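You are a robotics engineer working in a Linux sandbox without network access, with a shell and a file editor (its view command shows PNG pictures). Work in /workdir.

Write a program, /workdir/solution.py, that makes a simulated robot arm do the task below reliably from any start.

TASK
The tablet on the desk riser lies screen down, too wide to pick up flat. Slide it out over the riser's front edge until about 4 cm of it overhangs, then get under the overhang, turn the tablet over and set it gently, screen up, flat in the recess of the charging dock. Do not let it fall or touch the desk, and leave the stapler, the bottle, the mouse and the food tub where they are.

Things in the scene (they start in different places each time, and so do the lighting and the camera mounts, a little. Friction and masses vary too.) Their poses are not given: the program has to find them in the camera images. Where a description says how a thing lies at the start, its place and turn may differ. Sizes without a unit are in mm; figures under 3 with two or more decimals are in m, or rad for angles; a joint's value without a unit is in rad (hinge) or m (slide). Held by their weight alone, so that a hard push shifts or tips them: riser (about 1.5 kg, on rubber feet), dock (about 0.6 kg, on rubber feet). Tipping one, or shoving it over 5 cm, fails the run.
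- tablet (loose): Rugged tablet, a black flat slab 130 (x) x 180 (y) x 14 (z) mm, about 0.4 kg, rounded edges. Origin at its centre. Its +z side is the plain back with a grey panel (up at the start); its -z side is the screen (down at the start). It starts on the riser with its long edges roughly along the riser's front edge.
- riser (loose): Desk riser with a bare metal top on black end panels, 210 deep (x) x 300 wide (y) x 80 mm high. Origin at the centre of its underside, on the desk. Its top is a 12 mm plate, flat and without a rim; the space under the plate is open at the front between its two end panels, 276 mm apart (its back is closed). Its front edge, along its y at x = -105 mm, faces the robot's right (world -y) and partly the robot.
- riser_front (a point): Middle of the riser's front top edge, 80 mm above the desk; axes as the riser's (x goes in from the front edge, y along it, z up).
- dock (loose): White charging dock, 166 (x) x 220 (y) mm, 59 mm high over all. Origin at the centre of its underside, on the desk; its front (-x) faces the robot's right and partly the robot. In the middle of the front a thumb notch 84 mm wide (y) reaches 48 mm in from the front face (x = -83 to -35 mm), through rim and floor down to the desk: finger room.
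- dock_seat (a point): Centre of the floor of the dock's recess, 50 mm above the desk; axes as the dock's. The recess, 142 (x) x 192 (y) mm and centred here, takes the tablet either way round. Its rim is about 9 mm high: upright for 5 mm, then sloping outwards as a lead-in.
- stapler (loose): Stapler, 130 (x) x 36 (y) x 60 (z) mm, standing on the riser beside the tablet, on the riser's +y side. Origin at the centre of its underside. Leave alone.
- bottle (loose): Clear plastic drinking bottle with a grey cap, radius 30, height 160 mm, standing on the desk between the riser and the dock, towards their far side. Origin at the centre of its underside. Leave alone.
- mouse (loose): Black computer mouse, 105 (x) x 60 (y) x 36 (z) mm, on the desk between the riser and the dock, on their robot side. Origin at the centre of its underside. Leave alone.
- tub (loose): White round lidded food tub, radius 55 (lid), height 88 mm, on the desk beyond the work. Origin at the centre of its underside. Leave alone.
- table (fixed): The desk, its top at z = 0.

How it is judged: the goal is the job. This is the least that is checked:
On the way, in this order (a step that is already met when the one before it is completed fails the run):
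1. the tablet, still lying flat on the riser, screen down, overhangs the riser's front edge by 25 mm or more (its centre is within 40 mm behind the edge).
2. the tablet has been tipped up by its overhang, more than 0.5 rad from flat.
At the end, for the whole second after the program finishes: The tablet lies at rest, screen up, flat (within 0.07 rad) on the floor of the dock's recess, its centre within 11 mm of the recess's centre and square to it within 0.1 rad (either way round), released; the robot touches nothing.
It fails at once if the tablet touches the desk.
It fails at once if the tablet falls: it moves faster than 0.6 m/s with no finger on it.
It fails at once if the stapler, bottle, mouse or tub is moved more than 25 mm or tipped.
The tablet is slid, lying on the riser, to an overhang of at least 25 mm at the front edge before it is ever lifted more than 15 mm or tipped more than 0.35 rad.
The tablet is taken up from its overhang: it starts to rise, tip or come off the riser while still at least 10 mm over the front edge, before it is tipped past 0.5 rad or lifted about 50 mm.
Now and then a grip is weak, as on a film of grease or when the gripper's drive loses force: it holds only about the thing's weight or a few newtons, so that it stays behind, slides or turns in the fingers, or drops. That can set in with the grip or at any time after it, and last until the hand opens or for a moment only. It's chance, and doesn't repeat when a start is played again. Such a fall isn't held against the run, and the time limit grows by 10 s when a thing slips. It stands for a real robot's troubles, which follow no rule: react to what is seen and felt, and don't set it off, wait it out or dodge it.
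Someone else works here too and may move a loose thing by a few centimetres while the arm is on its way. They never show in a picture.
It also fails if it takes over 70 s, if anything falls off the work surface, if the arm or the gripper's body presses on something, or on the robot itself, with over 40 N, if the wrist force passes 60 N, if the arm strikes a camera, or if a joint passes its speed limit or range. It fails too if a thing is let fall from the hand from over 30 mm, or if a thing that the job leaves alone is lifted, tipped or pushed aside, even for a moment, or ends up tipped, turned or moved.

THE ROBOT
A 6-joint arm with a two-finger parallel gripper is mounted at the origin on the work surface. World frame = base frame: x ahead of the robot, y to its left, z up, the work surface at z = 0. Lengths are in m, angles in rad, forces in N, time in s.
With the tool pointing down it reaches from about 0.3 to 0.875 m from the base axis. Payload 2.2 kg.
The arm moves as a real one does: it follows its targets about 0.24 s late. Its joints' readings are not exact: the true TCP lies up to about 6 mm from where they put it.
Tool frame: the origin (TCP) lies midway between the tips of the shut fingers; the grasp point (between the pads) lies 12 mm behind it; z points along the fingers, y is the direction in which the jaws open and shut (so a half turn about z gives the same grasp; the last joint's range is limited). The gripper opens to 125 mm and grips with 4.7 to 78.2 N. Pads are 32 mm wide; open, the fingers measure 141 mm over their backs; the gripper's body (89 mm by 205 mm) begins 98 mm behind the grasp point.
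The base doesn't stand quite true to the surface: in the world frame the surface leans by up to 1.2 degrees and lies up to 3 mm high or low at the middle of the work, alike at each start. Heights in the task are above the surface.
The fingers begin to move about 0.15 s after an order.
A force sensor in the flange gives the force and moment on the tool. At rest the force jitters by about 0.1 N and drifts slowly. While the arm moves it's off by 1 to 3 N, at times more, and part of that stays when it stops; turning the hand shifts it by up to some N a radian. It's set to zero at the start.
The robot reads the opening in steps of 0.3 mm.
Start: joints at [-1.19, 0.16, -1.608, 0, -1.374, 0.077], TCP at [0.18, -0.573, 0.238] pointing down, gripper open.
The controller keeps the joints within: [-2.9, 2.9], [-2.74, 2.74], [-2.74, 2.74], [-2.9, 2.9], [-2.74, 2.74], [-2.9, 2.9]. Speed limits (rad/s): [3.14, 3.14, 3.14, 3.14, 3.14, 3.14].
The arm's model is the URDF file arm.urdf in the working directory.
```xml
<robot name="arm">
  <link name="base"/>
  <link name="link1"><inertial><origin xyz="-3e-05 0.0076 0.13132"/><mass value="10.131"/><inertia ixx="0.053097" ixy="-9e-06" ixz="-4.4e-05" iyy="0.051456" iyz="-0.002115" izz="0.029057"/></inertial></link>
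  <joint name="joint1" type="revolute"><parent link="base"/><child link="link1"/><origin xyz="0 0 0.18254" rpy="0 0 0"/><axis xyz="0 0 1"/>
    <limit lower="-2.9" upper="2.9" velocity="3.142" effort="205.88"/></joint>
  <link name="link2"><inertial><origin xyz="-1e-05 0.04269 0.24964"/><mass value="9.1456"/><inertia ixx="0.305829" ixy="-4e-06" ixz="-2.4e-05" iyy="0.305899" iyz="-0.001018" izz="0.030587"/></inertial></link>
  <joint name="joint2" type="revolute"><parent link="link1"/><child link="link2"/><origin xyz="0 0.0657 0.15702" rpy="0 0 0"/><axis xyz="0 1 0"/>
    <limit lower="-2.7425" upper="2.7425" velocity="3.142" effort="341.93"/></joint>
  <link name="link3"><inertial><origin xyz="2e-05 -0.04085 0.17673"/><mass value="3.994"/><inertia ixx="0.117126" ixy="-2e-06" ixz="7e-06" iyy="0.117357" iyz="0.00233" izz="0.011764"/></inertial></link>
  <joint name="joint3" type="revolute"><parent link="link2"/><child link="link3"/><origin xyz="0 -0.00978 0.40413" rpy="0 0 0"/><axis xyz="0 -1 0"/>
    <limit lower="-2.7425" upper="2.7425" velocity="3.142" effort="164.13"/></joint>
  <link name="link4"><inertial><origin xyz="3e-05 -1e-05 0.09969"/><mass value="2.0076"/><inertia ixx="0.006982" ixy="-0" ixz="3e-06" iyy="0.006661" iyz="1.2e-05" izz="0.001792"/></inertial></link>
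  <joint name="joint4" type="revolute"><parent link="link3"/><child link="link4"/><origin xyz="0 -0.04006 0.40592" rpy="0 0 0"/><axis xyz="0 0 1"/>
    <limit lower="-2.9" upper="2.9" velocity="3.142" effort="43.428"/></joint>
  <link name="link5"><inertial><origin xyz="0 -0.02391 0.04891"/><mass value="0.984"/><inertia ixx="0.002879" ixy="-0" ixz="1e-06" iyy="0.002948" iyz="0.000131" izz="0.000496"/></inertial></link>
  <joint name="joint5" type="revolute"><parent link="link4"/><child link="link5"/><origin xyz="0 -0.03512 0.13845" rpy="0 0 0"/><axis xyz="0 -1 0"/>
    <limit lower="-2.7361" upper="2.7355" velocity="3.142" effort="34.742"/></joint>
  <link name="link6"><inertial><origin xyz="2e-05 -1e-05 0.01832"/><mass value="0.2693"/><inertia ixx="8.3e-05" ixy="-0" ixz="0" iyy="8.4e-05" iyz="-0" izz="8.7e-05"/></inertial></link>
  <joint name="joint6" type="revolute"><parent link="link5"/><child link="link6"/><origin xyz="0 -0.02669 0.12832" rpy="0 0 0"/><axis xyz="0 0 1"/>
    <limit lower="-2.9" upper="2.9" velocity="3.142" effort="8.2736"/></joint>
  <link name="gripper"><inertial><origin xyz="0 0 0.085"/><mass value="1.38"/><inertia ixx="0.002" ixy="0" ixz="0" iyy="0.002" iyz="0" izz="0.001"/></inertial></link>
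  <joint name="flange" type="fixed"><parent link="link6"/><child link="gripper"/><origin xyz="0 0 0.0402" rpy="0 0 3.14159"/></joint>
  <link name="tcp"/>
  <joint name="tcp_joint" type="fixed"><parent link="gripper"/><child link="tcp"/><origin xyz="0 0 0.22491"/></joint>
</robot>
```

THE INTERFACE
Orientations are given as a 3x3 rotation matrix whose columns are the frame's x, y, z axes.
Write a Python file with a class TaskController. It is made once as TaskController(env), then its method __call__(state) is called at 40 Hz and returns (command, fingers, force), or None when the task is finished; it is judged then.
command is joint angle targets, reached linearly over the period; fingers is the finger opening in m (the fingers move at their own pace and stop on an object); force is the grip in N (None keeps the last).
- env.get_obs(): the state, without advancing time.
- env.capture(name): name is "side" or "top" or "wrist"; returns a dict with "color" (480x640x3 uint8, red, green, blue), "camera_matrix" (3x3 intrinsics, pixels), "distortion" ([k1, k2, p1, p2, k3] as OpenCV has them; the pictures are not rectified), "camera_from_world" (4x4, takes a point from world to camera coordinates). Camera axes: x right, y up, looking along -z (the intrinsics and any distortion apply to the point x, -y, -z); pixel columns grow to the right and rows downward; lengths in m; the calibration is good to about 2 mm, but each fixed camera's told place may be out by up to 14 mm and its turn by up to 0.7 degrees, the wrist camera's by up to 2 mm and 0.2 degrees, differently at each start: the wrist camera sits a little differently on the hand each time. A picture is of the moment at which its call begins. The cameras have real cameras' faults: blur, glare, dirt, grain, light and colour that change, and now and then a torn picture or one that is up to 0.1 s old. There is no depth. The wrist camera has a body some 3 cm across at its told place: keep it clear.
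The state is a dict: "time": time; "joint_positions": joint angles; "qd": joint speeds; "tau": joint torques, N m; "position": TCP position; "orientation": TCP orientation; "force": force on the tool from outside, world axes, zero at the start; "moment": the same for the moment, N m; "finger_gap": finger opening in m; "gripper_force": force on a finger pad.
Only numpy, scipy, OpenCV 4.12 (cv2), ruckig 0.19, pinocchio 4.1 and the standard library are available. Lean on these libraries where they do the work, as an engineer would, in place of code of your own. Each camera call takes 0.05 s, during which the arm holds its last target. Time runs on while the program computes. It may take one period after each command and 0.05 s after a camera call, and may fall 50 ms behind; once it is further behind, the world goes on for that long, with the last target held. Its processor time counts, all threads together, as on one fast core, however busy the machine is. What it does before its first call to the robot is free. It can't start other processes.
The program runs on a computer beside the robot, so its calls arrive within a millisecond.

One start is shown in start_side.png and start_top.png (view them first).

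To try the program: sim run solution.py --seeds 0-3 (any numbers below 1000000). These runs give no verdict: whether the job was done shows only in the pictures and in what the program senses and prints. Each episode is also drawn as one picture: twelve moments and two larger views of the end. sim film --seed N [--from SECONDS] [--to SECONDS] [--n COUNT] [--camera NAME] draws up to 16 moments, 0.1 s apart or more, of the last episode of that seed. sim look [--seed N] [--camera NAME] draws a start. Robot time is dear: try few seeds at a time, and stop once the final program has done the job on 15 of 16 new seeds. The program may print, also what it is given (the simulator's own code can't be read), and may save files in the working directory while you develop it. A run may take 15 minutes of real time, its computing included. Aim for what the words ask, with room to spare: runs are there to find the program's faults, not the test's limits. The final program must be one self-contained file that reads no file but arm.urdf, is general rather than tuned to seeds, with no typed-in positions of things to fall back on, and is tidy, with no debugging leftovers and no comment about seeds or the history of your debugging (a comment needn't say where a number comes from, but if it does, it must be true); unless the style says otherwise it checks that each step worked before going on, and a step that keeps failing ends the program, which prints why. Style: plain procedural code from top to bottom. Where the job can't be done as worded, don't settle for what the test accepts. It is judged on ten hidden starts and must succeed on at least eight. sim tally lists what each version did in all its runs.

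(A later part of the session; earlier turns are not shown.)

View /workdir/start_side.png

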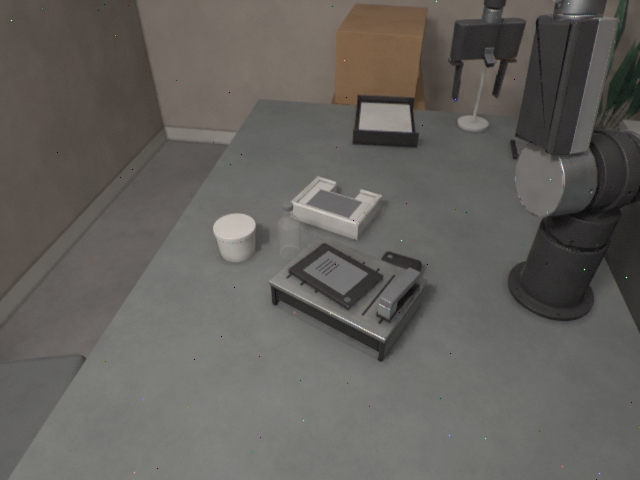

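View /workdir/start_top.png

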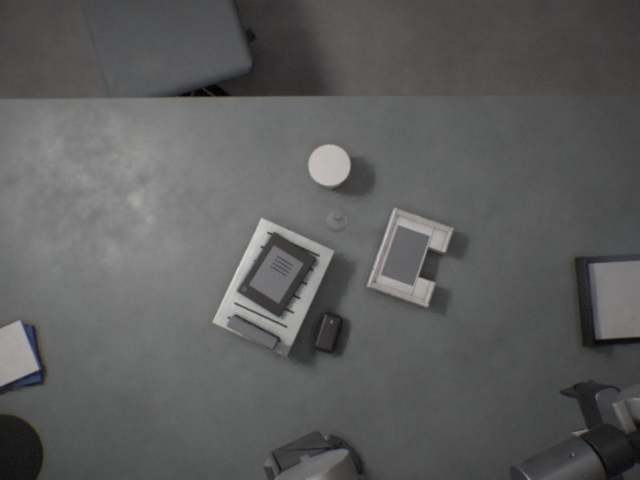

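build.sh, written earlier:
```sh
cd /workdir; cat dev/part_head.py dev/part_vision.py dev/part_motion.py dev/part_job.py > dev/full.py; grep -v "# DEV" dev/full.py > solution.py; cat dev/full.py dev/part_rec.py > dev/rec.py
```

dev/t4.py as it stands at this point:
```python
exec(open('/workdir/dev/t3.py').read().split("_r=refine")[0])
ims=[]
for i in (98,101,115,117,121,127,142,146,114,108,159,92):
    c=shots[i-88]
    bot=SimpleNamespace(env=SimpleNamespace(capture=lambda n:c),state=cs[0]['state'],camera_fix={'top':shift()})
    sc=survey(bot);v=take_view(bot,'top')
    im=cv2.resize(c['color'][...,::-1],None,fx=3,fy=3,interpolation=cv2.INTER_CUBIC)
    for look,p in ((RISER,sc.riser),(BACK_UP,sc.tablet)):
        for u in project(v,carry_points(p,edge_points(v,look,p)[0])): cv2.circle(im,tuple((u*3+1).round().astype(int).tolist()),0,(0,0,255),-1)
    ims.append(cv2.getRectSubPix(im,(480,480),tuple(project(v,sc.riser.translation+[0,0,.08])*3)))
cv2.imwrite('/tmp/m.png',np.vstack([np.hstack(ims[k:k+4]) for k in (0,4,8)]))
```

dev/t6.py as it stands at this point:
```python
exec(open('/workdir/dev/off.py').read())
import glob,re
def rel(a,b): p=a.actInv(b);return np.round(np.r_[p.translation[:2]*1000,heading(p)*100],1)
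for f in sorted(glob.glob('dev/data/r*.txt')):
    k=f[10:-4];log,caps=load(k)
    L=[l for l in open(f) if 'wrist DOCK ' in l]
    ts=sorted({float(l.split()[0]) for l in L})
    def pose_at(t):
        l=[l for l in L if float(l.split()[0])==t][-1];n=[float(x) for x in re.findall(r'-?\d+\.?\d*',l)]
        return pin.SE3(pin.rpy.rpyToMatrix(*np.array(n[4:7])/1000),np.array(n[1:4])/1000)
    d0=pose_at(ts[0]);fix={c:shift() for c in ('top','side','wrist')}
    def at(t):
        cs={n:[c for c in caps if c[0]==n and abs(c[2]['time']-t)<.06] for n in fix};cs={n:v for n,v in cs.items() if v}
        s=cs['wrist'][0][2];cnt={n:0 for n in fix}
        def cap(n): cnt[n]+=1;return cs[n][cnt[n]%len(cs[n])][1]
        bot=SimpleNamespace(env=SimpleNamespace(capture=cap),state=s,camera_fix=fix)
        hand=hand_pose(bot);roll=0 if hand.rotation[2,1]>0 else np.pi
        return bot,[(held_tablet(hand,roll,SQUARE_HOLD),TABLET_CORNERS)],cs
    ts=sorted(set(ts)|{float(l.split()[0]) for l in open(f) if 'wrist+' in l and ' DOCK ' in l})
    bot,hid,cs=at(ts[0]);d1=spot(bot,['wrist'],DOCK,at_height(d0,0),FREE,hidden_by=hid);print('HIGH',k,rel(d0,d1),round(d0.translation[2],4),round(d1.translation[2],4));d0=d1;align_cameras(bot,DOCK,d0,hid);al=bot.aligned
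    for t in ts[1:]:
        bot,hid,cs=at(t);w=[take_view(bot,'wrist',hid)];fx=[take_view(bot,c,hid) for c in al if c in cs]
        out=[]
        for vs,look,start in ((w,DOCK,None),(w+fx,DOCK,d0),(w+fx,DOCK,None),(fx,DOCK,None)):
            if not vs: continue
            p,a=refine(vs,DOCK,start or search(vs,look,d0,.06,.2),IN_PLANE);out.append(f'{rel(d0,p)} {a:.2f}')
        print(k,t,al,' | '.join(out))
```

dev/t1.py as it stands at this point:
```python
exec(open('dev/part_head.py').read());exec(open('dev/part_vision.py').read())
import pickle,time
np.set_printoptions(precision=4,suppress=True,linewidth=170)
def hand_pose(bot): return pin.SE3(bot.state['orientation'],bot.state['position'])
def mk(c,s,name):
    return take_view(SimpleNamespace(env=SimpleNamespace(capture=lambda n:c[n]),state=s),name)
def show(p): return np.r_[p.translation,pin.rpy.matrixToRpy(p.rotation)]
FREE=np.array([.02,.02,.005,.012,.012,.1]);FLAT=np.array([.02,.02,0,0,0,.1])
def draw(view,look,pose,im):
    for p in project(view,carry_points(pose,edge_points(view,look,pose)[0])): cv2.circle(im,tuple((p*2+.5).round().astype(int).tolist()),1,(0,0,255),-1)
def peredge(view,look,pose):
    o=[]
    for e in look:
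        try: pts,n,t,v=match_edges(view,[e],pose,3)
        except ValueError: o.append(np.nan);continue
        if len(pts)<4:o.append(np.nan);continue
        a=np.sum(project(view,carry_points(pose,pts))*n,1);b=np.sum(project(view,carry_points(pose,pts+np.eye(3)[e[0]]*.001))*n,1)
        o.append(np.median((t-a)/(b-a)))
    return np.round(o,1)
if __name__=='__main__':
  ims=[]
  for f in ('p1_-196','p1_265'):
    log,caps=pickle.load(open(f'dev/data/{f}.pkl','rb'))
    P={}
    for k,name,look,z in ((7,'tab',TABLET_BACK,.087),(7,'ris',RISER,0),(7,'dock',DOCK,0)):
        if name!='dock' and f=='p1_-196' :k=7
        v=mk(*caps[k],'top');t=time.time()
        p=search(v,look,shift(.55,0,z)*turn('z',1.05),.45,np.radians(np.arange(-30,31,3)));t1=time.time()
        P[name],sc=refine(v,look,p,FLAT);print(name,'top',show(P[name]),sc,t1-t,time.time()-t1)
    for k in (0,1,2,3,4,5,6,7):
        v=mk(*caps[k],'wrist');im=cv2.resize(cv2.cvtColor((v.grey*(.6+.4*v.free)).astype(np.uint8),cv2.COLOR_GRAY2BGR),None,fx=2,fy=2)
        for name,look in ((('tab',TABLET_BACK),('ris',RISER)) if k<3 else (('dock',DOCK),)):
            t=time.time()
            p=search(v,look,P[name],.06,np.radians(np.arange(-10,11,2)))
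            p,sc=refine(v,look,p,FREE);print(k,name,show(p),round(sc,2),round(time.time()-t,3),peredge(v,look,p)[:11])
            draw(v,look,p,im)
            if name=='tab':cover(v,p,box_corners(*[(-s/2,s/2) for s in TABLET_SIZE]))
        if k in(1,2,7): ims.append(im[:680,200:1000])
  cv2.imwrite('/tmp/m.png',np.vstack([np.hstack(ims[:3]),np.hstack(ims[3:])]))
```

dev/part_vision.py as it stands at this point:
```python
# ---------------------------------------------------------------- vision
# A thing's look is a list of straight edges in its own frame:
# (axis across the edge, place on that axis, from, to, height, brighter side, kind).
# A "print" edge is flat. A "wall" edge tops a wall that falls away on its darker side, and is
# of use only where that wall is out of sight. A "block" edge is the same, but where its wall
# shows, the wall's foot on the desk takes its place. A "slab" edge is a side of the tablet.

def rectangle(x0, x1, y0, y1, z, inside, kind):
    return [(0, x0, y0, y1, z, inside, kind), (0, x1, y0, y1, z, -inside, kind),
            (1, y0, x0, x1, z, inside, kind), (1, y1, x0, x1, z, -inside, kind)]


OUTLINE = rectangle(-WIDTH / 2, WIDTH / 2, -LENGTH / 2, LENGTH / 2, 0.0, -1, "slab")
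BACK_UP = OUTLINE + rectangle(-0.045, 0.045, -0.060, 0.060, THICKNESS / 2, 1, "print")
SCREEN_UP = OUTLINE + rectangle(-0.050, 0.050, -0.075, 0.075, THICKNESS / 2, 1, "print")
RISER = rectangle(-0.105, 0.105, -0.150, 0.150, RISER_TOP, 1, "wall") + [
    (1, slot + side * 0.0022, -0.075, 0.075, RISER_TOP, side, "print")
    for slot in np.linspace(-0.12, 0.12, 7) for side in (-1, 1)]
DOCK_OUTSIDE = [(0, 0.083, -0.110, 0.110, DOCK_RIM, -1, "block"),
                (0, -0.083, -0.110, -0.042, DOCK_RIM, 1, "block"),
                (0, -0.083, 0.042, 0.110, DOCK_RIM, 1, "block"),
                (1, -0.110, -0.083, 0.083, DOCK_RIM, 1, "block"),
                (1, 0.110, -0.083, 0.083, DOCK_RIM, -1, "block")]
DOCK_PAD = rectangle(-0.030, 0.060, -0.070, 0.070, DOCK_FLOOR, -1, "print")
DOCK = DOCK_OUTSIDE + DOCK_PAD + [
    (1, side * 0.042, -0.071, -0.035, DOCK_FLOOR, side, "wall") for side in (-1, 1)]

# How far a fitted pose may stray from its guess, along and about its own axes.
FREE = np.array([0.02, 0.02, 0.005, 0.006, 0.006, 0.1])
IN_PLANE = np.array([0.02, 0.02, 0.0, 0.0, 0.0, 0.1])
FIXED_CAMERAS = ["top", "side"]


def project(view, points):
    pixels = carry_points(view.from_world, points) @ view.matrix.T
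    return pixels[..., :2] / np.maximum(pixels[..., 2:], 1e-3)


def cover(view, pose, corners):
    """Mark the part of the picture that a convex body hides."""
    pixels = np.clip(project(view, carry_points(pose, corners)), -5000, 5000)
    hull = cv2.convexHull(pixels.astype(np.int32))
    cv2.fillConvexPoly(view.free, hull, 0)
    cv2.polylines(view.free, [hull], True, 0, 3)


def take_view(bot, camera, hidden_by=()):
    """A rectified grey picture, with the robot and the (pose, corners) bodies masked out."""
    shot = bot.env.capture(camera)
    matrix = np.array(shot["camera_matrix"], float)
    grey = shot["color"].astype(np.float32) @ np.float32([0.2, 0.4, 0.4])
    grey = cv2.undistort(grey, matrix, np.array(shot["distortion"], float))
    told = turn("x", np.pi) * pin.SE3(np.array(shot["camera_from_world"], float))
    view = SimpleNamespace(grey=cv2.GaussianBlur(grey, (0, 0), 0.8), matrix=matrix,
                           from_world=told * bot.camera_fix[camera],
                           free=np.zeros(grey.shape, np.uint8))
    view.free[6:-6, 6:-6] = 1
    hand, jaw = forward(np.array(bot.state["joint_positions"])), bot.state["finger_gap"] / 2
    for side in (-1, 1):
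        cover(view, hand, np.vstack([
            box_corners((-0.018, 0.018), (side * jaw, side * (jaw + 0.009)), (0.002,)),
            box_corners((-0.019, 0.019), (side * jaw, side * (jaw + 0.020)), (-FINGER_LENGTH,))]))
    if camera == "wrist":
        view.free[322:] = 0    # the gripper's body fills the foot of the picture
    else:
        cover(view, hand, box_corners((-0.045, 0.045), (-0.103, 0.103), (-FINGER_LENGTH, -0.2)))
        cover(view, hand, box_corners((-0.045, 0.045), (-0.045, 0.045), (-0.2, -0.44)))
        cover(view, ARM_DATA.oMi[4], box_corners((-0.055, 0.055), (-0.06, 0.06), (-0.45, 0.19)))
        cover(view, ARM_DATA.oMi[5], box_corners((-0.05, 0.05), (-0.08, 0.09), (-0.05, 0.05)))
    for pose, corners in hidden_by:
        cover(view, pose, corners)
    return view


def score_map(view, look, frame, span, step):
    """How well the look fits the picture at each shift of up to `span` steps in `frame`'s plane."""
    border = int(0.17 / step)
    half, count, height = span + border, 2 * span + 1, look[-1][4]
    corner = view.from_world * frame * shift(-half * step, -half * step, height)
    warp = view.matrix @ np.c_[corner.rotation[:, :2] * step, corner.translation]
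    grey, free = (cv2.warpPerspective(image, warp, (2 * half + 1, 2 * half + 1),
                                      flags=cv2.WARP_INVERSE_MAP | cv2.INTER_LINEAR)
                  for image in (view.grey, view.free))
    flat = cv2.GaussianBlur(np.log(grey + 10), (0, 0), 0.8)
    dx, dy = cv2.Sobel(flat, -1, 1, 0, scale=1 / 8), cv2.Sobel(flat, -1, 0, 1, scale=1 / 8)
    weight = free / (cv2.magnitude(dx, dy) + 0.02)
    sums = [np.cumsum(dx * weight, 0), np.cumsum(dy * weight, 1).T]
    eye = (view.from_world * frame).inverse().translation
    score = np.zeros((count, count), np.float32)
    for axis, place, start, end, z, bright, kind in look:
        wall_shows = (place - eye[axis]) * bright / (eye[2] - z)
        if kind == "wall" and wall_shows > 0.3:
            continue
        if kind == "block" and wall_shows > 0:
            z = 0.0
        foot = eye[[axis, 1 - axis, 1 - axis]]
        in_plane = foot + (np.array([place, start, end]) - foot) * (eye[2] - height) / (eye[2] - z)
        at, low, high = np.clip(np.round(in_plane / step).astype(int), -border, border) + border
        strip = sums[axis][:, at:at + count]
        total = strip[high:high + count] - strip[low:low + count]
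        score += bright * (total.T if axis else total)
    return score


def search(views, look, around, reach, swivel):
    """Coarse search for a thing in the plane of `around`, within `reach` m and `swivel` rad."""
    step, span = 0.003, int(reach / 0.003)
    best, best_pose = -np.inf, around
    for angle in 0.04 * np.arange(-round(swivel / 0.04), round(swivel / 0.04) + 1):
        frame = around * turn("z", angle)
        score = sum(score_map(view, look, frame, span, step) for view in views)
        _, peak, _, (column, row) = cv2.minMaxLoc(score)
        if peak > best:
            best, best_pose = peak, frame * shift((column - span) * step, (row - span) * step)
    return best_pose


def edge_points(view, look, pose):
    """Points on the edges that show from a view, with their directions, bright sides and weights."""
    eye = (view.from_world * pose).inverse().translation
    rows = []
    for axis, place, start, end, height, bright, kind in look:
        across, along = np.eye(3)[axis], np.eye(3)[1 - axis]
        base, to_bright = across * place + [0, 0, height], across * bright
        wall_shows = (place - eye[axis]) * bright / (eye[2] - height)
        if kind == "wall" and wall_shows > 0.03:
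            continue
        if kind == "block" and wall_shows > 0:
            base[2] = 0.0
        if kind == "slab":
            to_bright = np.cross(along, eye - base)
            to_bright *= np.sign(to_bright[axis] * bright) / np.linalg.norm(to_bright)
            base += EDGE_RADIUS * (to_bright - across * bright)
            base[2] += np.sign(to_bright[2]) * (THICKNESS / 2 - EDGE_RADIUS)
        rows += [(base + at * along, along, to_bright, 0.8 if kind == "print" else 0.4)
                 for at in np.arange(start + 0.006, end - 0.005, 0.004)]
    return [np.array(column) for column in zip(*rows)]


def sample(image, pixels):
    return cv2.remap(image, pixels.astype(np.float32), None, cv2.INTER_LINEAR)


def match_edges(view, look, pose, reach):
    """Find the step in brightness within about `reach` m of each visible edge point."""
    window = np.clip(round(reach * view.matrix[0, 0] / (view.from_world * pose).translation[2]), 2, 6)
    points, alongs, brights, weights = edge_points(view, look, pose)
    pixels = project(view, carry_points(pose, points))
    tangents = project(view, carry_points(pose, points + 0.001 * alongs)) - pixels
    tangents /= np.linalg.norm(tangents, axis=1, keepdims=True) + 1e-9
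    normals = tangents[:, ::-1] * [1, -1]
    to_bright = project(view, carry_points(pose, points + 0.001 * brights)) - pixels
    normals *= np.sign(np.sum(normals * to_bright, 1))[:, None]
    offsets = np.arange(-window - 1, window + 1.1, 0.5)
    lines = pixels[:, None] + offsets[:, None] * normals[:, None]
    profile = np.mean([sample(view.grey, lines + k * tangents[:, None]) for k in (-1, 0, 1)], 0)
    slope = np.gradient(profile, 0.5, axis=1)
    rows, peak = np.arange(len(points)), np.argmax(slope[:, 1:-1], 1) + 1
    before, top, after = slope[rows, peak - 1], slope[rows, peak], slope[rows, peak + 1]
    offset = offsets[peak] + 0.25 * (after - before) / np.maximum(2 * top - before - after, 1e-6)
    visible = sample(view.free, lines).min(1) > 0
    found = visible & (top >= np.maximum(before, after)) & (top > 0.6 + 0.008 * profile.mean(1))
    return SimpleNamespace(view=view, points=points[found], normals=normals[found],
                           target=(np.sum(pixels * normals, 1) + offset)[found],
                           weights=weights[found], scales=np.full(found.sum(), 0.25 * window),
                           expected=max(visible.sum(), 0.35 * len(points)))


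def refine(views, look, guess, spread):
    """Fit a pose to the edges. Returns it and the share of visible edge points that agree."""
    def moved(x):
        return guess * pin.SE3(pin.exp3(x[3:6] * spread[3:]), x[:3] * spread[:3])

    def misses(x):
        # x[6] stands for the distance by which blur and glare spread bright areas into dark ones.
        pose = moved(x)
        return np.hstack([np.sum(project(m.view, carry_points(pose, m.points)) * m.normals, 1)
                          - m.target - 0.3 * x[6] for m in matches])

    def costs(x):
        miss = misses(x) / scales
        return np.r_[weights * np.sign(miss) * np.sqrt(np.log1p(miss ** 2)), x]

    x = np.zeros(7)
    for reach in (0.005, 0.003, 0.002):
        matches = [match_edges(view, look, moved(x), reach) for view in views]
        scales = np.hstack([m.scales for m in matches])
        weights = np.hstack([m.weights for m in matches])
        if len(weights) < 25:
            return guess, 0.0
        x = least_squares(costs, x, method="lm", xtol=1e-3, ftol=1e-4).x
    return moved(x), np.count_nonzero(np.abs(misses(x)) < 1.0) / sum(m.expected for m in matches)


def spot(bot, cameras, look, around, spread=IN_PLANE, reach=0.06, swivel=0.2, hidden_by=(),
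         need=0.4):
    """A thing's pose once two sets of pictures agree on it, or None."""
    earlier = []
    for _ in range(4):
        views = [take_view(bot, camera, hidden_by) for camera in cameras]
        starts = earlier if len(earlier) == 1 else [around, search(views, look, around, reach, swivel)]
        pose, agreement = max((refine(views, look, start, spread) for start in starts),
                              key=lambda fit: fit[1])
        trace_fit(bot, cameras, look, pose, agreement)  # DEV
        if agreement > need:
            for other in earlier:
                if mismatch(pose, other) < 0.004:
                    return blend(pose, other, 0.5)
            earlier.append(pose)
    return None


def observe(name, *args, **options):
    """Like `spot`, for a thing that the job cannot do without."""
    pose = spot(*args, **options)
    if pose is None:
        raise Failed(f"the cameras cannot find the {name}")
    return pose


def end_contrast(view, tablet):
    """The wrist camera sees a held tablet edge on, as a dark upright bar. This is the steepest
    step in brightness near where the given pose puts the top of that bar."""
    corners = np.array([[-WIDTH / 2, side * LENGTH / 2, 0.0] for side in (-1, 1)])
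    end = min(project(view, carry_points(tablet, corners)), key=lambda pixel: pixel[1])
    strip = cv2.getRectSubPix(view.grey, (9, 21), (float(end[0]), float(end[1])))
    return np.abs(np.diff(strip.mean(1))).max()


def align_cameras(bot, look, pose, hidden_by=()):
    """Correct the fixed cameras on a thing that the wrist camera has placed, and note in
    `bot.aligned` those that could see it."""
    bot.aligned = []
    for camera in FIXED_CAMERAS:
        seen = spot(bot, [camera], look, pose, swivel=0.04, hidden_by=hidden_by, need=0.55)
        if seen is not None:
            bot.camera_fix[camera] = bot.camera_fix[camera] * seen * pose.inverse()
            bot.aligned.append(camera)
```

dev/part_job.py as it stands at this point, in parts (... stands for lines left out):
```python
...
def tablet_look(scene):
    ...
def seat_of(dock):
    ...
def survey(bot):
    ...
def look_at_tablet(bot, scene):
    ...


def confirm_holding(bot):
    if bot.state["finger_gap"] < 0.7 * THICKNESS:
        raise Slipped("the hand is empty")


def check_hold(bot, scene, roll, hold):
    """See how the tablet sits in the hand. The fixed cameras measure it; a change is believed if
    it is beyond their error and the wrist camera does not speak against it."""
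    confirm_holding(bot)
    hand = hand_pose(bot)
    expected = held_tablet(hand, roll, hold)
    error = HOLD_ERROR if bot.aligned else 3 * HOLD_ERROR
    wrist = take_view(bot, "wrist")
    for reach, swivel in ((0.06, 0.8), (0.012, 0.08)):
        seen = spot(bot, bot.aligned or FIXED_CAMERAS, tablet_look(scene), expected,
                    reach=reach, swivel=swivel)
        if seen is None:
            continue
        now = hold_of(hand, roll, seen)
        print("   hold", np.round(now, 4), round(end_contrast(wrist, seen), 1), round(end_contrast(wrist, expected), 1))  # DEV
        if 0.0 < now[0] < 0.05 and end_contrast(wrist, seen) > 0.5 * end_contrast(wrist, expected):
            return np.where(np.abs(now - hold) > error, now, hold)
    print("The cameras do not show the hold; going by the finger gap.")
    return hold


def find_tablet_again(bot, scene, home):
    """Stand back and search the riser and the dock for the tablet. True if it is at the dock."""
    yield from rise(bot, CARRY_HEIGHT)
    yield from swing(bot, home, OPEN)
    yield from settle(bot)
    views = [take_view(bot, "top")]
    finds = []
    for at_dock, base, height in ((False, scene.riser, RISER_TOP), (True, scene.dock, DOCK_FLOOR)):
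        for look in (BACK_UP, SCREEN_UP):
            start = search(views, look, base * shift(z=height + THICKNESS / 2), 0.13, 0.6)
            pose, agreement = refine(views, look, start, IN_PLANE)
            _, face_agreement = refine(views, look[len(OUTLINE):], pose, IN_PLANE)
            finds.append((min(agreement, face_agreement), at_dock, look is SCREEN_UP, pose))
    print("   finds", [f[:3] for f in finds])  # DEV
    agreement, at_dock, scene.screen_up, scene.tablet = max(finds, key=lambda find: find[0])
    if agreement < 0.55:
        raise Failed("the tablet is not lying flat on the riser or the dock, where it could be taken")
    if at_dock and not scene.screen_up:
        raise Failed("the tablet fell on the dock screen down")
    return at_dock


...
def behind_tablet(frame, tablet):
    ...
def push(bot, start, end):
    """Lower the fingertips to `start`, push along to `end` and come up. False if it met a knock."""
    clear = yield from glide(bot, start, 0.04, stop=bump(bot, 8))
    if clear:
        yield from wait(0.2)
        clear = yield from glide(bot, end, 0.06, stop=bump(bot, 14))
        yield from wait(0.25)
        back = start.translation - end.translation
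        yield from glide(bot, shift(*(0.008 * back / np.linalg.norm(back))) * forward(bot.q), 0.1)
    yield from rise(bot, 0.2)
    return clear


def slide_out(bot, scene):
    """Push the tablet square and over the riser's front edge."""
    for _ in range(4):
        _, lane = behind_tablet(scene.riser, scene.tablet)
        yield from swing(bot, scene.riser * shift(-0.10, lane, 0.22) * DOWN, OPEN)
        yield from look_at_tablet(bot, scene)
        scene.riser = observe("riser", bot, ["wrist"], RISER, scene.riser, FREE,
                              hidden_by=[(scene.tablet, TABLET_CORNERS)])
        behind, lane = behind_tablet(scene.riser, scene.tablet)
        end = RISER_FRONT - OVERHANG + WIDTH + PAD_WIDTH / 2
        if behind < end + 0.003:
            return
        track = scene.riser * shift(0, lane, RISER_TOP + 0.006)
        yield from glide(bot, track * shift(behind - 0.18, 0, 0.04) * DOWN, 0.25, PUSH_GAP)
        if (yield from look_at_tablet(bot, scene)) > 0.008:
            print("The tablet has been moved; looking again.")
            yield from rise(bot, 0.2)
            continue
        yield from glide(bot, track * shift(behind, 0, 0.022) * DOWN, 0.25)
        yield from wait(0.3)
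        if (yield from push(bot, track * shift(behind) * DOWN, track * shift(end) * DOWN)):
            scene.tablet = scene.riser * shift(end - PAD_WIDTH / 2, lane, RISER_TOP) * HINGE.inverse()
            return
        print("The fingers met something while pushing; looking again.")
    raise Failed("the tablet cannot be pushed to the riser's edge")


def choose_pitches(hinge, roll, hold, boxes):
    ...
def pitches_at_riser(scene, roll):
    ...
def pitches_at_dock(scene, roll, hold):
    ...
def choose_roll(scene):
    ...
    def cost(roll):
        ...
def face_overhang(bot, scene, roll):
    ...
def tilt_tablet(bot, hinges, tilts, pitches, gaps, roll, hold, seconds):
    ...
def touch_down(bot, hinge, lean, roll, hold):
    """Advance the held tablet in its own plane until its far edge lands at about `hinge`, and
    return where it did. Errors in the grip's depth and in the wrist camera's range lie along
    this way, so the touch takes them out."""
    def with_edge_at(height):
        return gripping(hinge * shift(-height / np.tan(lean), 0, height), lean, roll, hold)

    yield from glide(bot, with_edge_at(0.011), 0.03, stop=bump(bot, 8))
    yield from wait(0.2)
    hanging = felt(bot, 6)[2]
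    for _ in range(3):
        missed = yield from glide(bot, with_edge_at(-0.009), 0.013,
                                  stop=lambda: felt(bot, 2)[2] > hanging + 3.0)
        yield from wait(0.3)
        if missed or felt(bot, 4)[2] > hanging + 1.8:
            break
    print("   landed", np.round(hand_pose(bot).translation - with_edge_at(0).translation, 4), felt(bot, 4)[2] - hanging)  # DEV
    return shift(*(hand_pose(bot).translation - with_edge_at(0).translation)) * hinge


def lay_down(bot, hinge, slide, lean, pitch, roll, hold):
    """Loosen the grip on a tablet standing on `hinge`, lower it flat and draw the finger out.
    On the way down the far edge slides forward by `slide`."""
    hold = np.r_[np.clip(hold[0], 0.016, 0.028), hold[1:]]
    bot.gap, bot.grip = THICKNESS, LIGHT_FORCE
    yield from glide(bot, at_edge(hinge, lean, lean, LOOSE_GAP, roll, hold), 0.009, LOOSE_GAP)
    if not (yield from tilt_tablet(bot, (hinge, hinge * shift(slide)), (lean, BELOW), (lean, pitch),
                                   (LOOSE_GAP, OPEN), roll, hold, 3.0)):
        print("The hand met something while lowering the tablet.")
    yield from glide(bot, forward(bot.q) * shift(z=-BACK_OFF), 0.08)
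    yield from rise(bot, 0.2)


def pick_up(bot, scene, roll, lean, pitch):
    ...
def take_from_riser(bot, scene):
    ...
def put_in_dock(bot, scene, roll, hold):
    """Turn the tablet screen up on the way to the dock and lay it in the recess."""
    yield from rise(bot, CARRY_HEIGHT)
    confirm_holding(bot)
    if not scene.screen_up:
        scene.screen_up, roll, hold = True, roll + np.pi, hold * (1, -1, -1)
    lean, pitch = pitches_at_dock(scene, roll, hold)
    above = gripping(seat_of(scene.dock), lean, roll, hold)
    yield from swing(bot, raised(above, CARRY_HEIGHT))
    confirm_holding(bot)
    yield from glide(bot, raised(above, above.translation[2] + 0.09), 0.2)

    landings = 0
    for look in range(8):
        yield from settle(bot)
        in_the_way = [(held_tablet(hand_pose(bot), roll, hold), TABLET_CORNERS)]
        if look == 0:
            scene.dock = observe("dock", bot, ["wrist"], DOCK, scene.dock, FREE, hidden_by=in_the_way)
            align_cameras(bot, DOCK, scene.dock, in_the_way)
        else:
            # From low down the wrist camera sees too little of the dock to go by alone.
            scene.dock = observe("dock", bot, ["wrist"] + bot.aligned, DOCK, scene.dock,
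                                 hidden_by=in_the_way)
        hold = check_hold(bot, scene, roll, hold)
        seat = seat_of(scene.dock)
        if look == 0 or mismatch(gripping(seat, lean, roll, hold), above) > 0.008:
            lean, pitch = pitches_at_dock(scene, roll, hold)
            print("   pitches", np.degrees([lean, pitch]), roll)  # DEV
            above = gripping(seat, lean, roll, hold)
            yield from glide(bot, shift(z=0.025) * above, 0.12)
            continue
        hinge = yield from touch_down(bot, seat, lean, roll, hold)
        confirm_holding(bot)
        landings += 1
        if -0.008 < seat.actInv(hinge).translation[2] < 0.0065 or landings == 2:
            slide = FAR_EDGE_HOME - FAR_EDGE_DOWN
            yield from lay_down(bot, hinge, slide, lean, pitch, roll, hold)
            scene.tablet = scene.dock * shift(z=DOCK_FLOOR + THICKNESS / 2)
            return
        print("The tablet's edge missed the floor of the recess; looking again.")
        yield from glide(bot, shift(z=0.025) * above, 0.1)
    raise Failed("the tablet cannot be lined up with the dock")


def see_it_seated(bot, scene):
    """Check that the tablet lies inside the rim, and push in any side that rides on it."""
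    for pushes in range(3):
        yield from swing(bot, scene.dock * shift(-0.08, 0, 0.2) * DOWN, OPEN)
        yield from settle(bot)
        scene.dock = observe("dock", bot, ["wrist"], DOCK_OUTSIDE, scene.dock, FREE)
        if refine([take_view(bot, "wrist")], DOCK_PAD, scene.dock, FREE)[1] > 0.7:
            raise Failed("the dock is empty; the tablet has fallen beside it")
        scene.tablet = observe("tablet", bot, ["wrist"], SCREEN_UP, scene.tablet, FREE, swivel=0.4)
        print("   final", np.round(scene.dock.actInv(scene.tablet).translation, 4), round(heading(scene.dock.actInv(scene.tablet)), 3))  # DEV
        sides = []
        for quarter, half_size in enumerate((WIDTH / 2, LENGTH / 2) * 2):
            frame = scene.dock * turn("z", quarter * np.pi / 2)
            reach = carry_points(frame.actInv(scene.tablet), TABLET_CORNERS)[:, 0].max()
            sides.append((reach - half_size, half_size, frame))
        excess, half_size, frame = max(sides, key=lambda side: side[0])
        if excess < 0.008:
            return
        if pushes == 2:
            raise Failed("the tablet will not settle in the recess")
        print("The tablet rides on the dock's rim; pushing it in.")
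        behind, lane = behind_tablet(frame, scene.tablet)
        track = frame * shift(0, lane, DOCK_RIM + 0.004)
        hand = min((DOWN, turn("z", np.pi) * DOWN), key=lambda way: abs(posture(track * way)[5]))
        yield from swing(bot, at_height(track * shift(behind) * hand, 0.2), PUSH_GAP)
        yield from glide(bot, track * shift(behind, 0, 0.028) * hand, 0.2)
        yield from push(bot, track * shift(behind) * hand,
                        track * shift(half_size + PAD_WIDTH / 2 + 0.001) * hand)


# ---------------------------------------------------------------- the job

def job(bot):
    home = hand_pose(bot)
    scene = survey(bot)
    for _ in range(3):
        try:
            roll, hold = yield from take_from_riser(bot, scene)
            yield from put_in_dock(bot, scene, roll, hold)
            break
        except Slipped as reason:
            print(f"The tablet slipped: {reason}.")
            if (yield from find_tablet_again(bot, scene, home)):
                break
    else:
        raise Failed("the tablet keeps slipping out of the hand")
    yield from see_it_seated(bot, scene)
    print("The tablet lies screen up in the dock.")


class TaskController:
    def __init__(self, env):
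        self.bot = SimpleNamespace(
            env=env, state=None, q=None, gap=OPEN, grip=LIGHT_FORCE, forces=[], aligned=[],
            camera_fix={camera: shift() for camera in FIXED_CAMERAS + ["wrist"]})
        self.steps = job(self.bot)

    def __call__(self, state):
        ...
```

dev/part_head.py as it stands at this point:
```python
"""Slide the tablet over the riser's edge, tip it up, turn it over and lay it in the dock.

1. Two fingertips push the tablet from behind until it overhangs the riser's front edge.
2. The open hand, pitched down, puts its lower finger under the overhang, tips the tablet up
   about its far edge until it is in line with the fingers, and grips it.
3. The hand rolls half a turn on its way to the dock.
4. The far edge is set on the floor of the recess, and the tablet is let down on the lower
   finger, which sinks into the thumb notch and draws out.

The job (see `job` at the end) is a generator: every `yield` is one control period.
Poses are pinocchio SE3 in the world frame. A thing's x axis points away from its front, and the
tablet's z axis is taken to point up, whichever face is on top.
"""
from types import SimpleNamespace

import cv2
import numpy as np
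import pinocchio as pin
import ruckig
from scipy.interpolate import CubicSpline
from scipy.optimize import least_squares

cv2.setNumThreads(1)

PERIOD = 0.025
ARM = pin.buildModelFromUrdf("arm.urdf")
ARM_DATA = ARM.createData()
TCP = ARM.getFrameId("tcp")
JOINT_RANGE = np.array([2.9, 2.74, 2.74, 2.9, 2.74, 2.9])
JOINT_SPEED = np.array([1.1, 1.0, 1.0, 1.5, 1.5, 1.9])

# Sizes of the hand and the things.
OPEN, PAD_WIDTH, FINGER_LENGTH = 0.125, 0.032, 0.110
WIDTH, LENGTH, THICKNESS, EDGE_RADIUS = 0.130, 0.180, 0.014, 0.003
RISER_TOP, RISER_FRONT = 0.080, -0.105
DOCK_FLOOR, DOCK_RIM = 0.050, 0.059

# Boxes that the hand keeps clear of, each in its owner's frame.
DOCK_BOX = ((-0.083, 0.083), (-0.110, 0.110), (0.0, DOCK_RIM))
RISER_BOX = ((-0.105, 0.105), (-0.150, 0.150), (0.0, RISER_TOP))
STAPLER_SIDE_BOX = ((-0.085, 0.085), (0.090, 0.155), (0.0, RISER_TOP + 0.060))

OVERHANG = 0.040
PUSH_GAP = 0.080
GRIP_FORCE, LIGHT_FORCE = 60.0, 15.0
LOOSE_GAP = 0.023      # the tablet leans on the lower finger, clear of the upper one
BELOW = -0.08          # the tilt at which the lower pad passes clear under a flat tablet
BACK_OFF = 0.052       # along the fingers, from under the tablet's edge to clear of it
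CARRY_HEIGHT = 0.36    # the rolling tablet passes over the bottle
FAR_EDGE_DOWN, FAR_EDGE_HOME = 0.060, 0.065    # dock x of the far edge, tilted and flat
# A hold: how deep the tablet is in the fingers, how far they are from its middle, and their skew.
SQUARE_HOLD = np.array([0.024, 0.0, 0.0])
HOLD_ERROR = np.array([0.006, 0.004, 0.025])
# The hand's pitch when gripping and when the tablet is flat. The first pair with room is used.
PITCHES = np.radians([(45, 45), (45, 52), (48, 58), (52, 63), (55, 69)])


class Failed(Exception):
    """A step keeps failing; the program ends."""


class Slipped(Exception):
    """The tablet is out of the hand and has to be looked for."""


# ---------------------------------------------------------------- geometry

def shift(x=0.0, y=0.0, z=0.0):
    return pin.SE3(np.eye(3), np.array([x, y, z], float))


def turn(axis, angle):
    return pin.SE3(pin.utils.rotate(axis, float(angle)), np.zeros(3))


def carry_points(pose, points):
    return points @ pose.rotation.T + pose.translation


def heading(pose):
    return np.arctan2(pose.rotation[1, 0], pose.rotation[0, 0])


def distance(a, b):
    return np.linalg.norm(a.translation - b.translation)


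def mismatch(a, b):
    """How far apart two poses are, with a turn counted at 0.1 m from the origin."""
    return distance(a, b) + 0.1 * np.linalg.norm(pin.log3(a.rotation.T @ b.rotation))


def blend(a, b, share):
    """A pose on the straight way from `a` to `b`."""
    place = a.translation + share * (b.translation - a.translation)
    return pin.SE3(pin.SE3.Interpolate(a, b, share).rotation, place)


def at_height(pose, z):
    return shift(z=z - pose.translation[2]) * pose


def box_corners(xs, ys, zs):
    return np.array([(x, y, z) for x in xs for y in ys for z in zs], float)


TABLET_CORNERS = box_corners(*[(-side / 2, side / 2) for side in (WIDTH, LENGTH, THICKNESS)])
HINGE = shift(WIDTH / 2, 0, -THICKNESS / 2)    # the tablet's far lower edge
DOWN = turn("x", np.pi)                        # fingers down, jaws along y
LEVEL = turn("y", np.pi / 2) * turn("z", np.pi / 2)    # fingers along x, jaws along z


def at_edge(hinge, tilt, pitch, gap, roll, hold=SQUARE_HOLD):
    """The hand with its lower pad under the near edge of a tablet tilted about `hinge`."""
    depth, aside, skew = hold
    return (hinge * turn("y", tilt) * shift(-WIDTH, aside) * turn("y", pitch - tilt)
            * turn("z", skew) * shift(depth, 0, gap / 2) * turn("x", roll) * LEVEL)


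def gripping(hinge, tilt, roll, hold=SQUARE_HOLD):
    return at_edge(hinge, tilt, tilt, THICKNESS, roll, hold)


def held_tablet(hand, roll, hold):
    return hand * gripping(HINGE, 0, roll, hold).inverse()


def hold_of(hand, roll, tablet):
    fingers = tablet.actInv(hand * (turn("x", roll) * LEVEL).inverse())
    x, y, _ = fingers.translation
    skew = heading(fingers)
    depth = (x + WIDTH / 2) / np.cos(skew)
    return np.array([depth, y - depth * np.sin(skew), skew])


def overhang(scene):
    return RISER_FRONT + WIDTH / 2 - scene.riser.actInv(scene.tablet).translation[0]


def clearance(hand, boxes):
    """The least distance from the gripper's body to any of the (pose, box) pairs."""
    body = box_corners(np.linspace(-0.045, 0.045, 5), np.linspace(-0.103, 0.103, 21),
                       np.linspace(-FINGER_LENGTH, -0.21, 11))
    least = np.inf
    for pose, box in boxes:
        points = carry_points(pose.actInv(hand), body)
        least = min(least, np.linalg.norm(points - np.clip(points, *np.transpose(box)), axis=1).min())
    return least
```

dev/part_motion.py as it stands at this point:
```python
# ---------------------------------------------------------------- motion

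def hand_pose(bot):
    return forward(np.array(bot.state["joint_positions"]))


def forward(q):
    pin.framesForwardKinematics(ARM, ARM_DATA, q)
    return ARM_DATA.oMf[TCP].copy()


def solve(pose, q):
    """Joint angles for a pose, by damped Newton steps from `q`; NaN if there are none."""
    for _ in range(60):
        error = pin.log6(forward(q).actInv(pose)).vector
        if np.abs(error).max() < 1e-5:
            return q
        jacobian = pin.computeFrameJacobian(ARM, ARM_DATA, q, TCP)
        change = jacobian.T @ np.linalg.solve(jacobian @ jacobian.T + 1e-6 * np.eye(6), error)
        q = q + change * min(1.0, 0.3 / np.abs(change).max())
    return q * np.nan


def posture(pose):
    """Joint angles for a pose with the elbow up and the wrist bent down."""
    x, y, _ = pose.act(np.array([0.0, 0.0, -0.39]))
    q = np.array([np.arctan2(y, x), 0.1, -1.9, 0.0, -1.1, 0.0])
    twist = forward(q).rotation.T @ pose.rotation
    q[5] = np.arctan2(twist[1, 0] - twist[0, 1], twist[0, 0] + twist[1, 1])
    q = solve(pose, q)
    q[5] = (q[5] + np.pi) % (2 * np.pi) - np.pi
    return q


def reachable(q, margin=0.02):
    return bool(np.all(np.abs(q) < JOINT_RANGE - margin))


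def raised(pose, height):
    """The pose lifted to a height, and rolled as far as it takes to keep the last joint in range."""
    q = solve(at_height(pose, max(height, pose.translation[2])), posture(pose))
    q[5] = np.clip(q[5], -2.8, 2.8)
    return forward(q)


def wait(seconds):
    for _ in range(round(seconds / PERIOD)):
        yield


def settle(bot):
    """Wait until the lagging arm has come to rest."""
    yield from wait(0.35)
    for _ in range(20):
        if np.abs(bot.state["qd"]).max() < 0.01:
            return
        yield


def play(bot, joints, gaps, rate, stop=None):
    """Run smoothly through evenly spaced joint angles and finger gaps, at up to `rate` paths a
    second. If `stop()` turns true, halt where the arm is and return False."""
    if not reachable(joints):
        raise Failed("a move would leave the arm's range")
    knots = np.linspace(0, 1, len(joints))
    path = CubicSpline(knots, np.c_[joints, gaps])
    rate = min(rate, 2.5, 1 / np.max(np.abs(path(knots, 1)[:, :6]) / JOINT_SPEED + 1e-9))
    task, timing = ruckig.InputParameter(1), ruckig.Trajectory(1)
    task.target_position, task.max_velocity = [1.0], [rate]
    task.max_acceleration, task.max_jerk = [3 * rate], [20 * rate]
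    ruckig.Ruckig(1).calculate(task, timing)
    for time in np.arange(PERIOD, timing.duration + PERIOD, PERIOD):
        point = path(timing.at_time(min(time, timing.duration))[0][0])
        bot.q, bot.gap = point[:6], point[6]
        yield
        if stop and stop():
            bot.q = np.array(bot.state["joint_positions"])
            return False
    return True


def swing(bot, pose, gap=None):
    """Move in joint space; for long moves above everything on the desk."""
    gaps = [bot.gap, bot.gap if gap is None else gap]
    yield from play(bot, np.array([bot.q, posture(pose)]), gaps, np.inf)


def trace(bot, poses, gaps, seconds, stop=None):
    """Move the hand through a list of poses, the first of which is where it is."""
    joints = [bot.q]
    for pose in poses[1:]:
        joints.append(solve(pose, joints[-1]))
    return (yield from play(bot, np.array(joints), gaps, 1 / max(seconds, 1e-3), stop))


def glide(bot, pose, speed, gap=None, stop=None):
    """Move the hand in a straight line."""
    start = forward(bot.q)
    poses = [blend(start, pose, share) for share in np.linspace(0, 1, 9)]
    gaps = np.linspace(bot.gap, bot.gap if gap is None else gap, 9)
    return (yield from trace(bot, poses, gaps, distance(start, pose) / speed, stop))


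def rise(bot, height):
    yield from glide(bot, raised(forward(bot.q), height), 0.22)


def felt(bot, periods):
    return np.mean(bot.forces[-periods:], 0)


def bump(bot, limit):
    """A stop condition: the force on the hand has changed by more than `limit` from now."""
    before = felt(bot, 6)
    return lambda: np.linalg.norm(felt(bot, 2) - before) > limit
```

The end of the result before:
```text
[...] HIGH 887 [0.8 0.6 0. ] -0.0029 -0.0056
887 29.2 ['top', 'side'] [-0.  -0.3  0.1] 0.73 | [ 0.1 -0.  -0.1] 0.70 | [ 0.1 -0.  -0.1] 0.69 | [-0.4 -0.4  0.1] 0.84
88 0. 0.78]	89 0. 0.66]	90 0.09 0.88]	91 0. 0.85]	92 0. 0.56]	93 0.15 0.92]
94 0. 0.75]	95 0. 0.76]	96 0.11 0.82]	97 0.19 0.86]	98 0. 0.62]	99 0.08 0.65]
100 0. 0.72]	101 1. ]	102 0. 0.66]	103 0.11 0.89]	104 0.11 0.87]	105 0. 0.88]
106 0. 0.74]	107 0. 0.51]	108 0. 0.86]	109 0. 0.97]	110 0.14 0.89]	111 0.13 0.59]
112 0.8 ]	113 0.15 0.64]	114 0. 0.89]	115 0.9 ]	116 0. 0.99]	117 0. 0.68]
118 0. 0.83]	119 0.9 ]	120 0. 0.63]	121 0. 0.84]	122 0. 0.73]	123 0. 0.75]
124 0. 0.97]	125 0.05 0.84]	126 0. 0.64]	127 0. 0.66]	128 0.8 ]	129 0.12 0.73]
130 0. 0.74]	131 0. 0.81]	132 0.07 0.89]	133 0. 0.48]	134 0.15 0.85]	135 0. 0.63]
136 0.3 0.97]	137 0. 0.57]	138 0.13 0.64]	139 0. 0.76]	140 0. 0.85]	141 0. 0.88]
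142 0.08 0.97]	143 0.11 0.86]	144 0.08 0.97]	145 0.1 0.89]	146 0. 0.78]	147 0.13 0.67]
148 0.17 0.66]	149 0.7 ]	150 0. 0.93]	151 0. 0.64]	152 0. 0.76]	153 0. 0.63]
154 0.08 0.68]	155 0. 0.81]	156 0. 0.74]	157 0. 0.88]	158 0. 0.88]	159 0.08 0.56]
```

```bash
cd /workdir; cat > dev/t7.py <<'E'
exec(open('/workdir/dev/t3.py').read().split("_r=refine")[0])
WALL=[e[:6]+('wall',) for e in DOCK_OUTSIDE]
E1=[];E2=[]
for i,c in enumerate(shots):
    bot=SimpleNamespace(env=SimpleNamespace(capture=lambda n:c),state=cs[0]['state'],camera_fix={'top':shift()})
    d=survey(bot).dock;v=[take_view(bot,'top')];d=refine(v,DOCK_PAD+WALL,d,IN_PLANE)[0]
    for look,E in ((DOCK_OUTSIDE,E1),(WALL,E2)):
        p,a=refine(v,look,search(v,look,d*shift(.004,.007),.06,.2),IN_PLANE);E.append(np.r_[d.actInv(p).translation[:2]*1000,a])
for E in (E1,E2):
    E=np.array(E);print(E.mean(0),E.std(0),np.sort(np.abs(E[:,:2]).max(1))[-10:].round(1),np.sort(E[:,2])[:8].round(2))
E
python3 dev/t7.py
python3 - <<'E'
s=open('/workdir/dev/t6.py').read()
s=s[:s.index("    for t in ts[1:]")]+'''    hand=hand_pose(bot);roll=0 if hand.rotation[2,1]>0 else np.pi;o=[]
    for cams in (['top'],['side'],al):
        p=spot(bot,cams,SCREEN_UP,hid[0][0],reach=.06,swivel=.8) if set(cams)<=set(al) else None
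        o.append(None if p is None else (hold_of(hand,roll,p)*1000).round(1))
    print(k,*o)
'''
exec(s.replace("print('HIGH',","(0,"))
E
```

```text
[[ 0. -0.  1.]
 [ 1.  0.  0.]
 [-0.  1.  0.]]
[-0.4915 -0.402   0.9   ] [1.3246 1.0891 0.0889] [2.1 2.2 2.2 2.3 2.3 2.4 3.1 3.2 3.5 4.4] [0.75 0.76 0.76 0.76 0.76 0.76 0.76 0.78]
[-0.0384  0.6728  0.9971] [1.3212 1.3143 0.0092] [2.4 2.5 2.5 2.5 2.6 2.6 3.1 3.5 3.6 3.7] [0.95 0.96 0.97 0.98 0.98 0.99 0.99 0.99]
15451 [21.2 -2.1  2.5] None [21.4 -2.   6.2]
15519 [15.9 -6.   4.3] [18.5 -0.2 32.6] [15.8 -6.2  1.4]
16226 [21.3 -2.1  9.7] [22.2 -1.5  4.8] [21.9 -1.7  5.2]
24408 [24.2 -2.   6.4] [17.2 -4.8  3.5] [17.3 -4.3  2.8]
25550 [ 15.6   0.6 -24.7] [ 18.3   0.2 -32.7] [ 16.7  -0.1 -20.1]
27951 [12.3 -0.5 18.1] [13.2  0.9 10.9] [12.8  0.1 15.3]
28191 [  19.8   -2.  -439.5] None [  19.9   -1.9 -440.4]
28340 [28.2 -1.5 16.7] [21.2 -1.3  2.8] [21.2 -0.9  4.5]
34456 [32.   0.5  3.1] [21.2 -2.   1.5] [21.3 -0.4  0.9]
34762 [21.1 -1.5  5.1] [20.5 -1.8 -1.8] [20.8 -1.6  3.2]
4627 [17.7 -0.4  3.6] None [17.5 -0.6  4.5]
6168 [  15.3   -5.  -326. ] None [  15.3   -5.6 -325. ]
7830 [ 18.3  -2.9 -12.9] [18.3 -2.1 -0.9] [18.2 -2.8 -6.5]
887 [27.2 -2.5  5.5] [16.6 -5.3  8.2] [16.6 -4.8  6.5]
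```

```bash
cd /workdir; python3 - <<'E'
s=open('dev/part_vision.py').read()
a=s.index("def end_contrast");b=s.index("def align_cameras")
s=s[:a]+'''def find_end(view, tablet):
    """The wrist camera sees a held tablet edge on, as a dark upright bar. Look for the top of that
    bar near where a pose puts it. Returns its contrast and the pose moved sideways to match."""
    corners = np.array([[-WIDTH / 2, side * (LENGTH / 2 - EDGE_RADIUS / 3), 0.0] for side in (-1, 1)])
    corner = min(corners, key=lambda point: project(view, tablet.act(point))[1])
    end, beside = project(view, carry_points(tablet, corner + [[0, 0, 0], [0, 0.001, 0]]))
    steps = -np.diff(cv2.getRectSubPix(view.grey, (9, 28), (float(end[0]), float(end[1]))).mean(1))
    rows = np.argmax(steps) - len(steps) // 2
    return steps.max(), tablet * shift(y=0.001 * rows / (beside[1] - end[1]))


'''+s[b:]
open('dev/part_vision.py','w').write(s)

s=open('dev/part_job.py').read()
a=s.index("def check_hold");b=s.index("def find_tablet_again")
s=s[:a]+'''def check_hold(bot, scene, roll, hold):
    """See how the tablet sits in the hand. The fixed cameras measure it, and the wrist camera has
    the last word on its sideways place. A change within their error is ignored."""
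    confirm_holding(bot)
    hand = hand_pose(bot)
    expected = held_tablet(hand, roll, hold)
    error = HOLD_ERROR if bot.aligned else 3 * HOLD_ERROR
    wrist = take_view(bot, "wrist")
    expected_contrast, _ = find_end(wrist, expected)
    for reach, swivel in ((0.06, 0.8), (0.012, 0.08)):
        seen = spot(bot, bot.aligned or FIXED_CAMERAS, tablet_look(scene), expected,
                    reach=reach, swivel=swivel)
        if seen is None:
            continue
        print("   raw", np.round(hold_of(hand, roll, seen), 4), end="")  # DEV
        contrast, matched = find_end(wrist, seen)
        now = hold_of(hand, roll, matched if contrast > 4.0 else seen)
        print("   hold", np.round(now, 4), round(contrast, 1), round(expected_contrast, 1))  # DEV
        if 0.0 < now[0] < 0.05 and contrast > 0.5 * expected_contrast:
            return np.where(np.abs(now - hold) > error, now, hold)
    print("The cameras do not show the hold; going by the finger gap.")
    return hold


def stand_back(bot):
    """Take the arm out of the top camera's view of the work."""
    yield from rise(bot, 0.25)
    yield from swing(bot, bot.home, OPEN)
    yield from settle(bot)


'''+s[b:]
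s=s.replace('''def find_tablet_again(bot, scene, home):
    """Stand back and search the riser and the dock for the tablet. True if it is at the dock."""
    yield from rise(bot, CARRY_HEIGHT)
    yield from swing(bot, home, OPEN)
    yield from settle(bot)
''','''def find_tablet_again(bot, scene):
    """Search the riser and the dock for the tablet. True if it is at the dock."""
    yield from stand_back(bot)
''').replace("find_tablet_again(bot, scene, home)","find_tablet_again(bot, scene)").replace("    home = hand_pose(bot)\n","    bot.home = hand_pose(bot)\n").replace("q=None, gap","q=None, home=None, gap")
s=s.replace("with_edge_at(-0.009)","with_edge_at(-0.011)").replace("if -0.008 < seat","if -0.010 < seat")
s=s.replace("            scene.tablet = scene.dock * shift(z=DOCK_FLOOR + THICKNESS / 2)\n","")
a=s.index("def see_it_seated");b=s.index("# ---------------------------------------------------------------- the job")
s=s[:a]+'''def worst_side(place):
    """For a tablet at `place` in the dock: how far beyond its seat it lies at the worst side, the
    seat's half size towards that side, and the turn from the dock's x axis to that side."""
    sides = []
    for quarter, half_size in enumerate((WIDTH / 2, LENGTH / 2) * 2):
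        way = turn("z", quarter * np.pi / 2)
        furthest = carry_points(way.actInv(place), TABLET_CORNERS)[:, 0].max()
        sides.append((furthest - half_size, half_size, way))
    return max(sides, key=lambda side: side[0])


def push_into_recess(bot, scene, place):
    """Push in the side of the tablet that rides on the dock's rim."""
    yield from swing(bot, scene.dock * shift(-0.08, 0, 0.22) * DOWN, OPEN)
    scene.tablet = scene.dock * place
    yield from look_at_tablet(bot, scene)
    scene.dock = at_height(scene.tablet * place.inverse(), scene.dock.translation[2])
    _, half_size, way = worst_side(place)
    behind, lane = behind_tablet(way, place)
    track = scene.dock * way * shift(0, lane, DOCK_RIM + 0.004)
    hand = min((DOWN, turn("z", np.pi) * DOWN), key=lambda down: abs(posture(track * down)[5]))
    yield from swing(bot, at_height(track * shift(behind) * hand, 0.2), PUSH_GAP)
    yield from glide(bot, track * shift(behind, 0, 0.028) * hand, 0.2)
    yield from push(bot, track * shift(behind) * hand,
                    track * shift(half_size + PAD_WIDTH / 2 + 0.001) * hand)


def see_it_seated(bot, scene):
    """Check from above that the tablet lies inside the rim, and put it right if it does not."""
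    for pushes in range(3):
        yield from stand_back(bot)
        scene.dock = observe("dock", bot, ["top"], DOCK_OUTSIDE, scene.dock)
        if refine([take_view(bot, "top")], DOCK_PAD, scene.dock, IN_PLANE)[1] > 0.8:
            raise Failed("the dock is empty; the tablet has fallen beside it")
        seated = scene.dock * shift(z=DOCK_FLOOR + THICKNESS / 2)
        place = scene.dock.actInv(observe("tablet", bot, ["top"], SCREEN_UP, seated, swivel=0.4))
        print("   final", np.round(place.translation, 4), round(heading(place), 3))  # DEV
        if worst_side(place)[0] < 0.009:
            return
        if pushes == 2:
            raise Failed("the tablet will not settle in the recess")
        print("The tablet rides on the dock's rim; pushing it in.")
        yield from push_into_recess(bot, scene, place)


'''+s[b:]
s=s.replace("np.clip(hold[0], 0.016, 0.028)","np.clip(hold[0], 0.016, SQUARE_HOLD[0])")
s=s.replace("yield from rise(bot, 0.2)\n\n\ndef pick_up","yield from rise(bot, 0.25)\n\n\ndef pick_up").replace("    yield from rise(bot, 0.2)\n    return clear","    yield from rise(bot, 0.21)\n    return clear")
open('dev/part_job.py','w').write(s)
s=open('dev/part_head.py').read()
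s=s.replace("60.0, 15.0","75.0, 15.0").replace("np.array([0.024, 0.0, 0.0])","np.array([0.026, 0.0, 0.0])").replace("BACK_OFF = 0.052","BACK_OFF = 0.054").replace("[0.006, 0.004, 0.025]","[0.006, 0.003, 0.025]")
open('dev/part_head.py','w').write(s)
s=open('dev/part_motion.py').read()
s=s.replace('''    yield from glide(bot, raised(forward(bot.q), height), 0.22)''','''    hand = forward(bot.q)
    if hand.translation[2] < height - 0.001:
        yield from glide(bot, raised(hand, height), 0.22)''').replace("at_height(pose, max(height, pose.translation[2]))","at_height(pose, height)")
open('dev/part_motion.py','w').write(s)
E
sh dev/build.sh; python3 - <<'E'
s=open('/workdir/dev/t6.py').read()
s=s[:s.index("    for t in ts[1:]")]+'''    o=[]
    for t in ts[:2]:
        bot,hid,cs=at(t);bot.aligned=[c for c in al if c in cs]
        hand=hand_pose(bot);roll=0 if hand.rotation[2,1]>0 else np.pi
        o.append((check_hold(bot,SimpleNamespace(screen_up=True),roll,np.array([.024,0,0]))*1000).round(1))
    print(k,*o)
'''
exec(s.replace("print('HIGH',","(0,").replace("import glob,re","import glob,re;HOLD_ERROR=HOLD_ERROR*0"))
E
```

```text
15451 [21.4 -0.1  6.2] [21.1 -0.1  1.2]
15519 [15.3 -0.9  2.7] [15.2 -0.8  6.3]
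16226 [21.9 -0.2  5.2] [22.  -0.6  3.6]
24408 [17.3  0.8  2.8] [18.   0.4  3.2]
25550 [ 16.7  -0.6 -20. ] [ 18.7  -0.1 -20.3]
27951 [12.7  0.1 15.3] [13.6 -0.1 11. ]
Traceback (most recent call last):
  File "<stdin>", line 9, in <module>
  File "<string>", line 25, in <module>
  File "<string>", line 557, in check_hold
  File "<string>", line 350, in spot
  File "<string>", line 199, in take_view
  File "<string>", line 15, in cap
KeyError: 'top'
```

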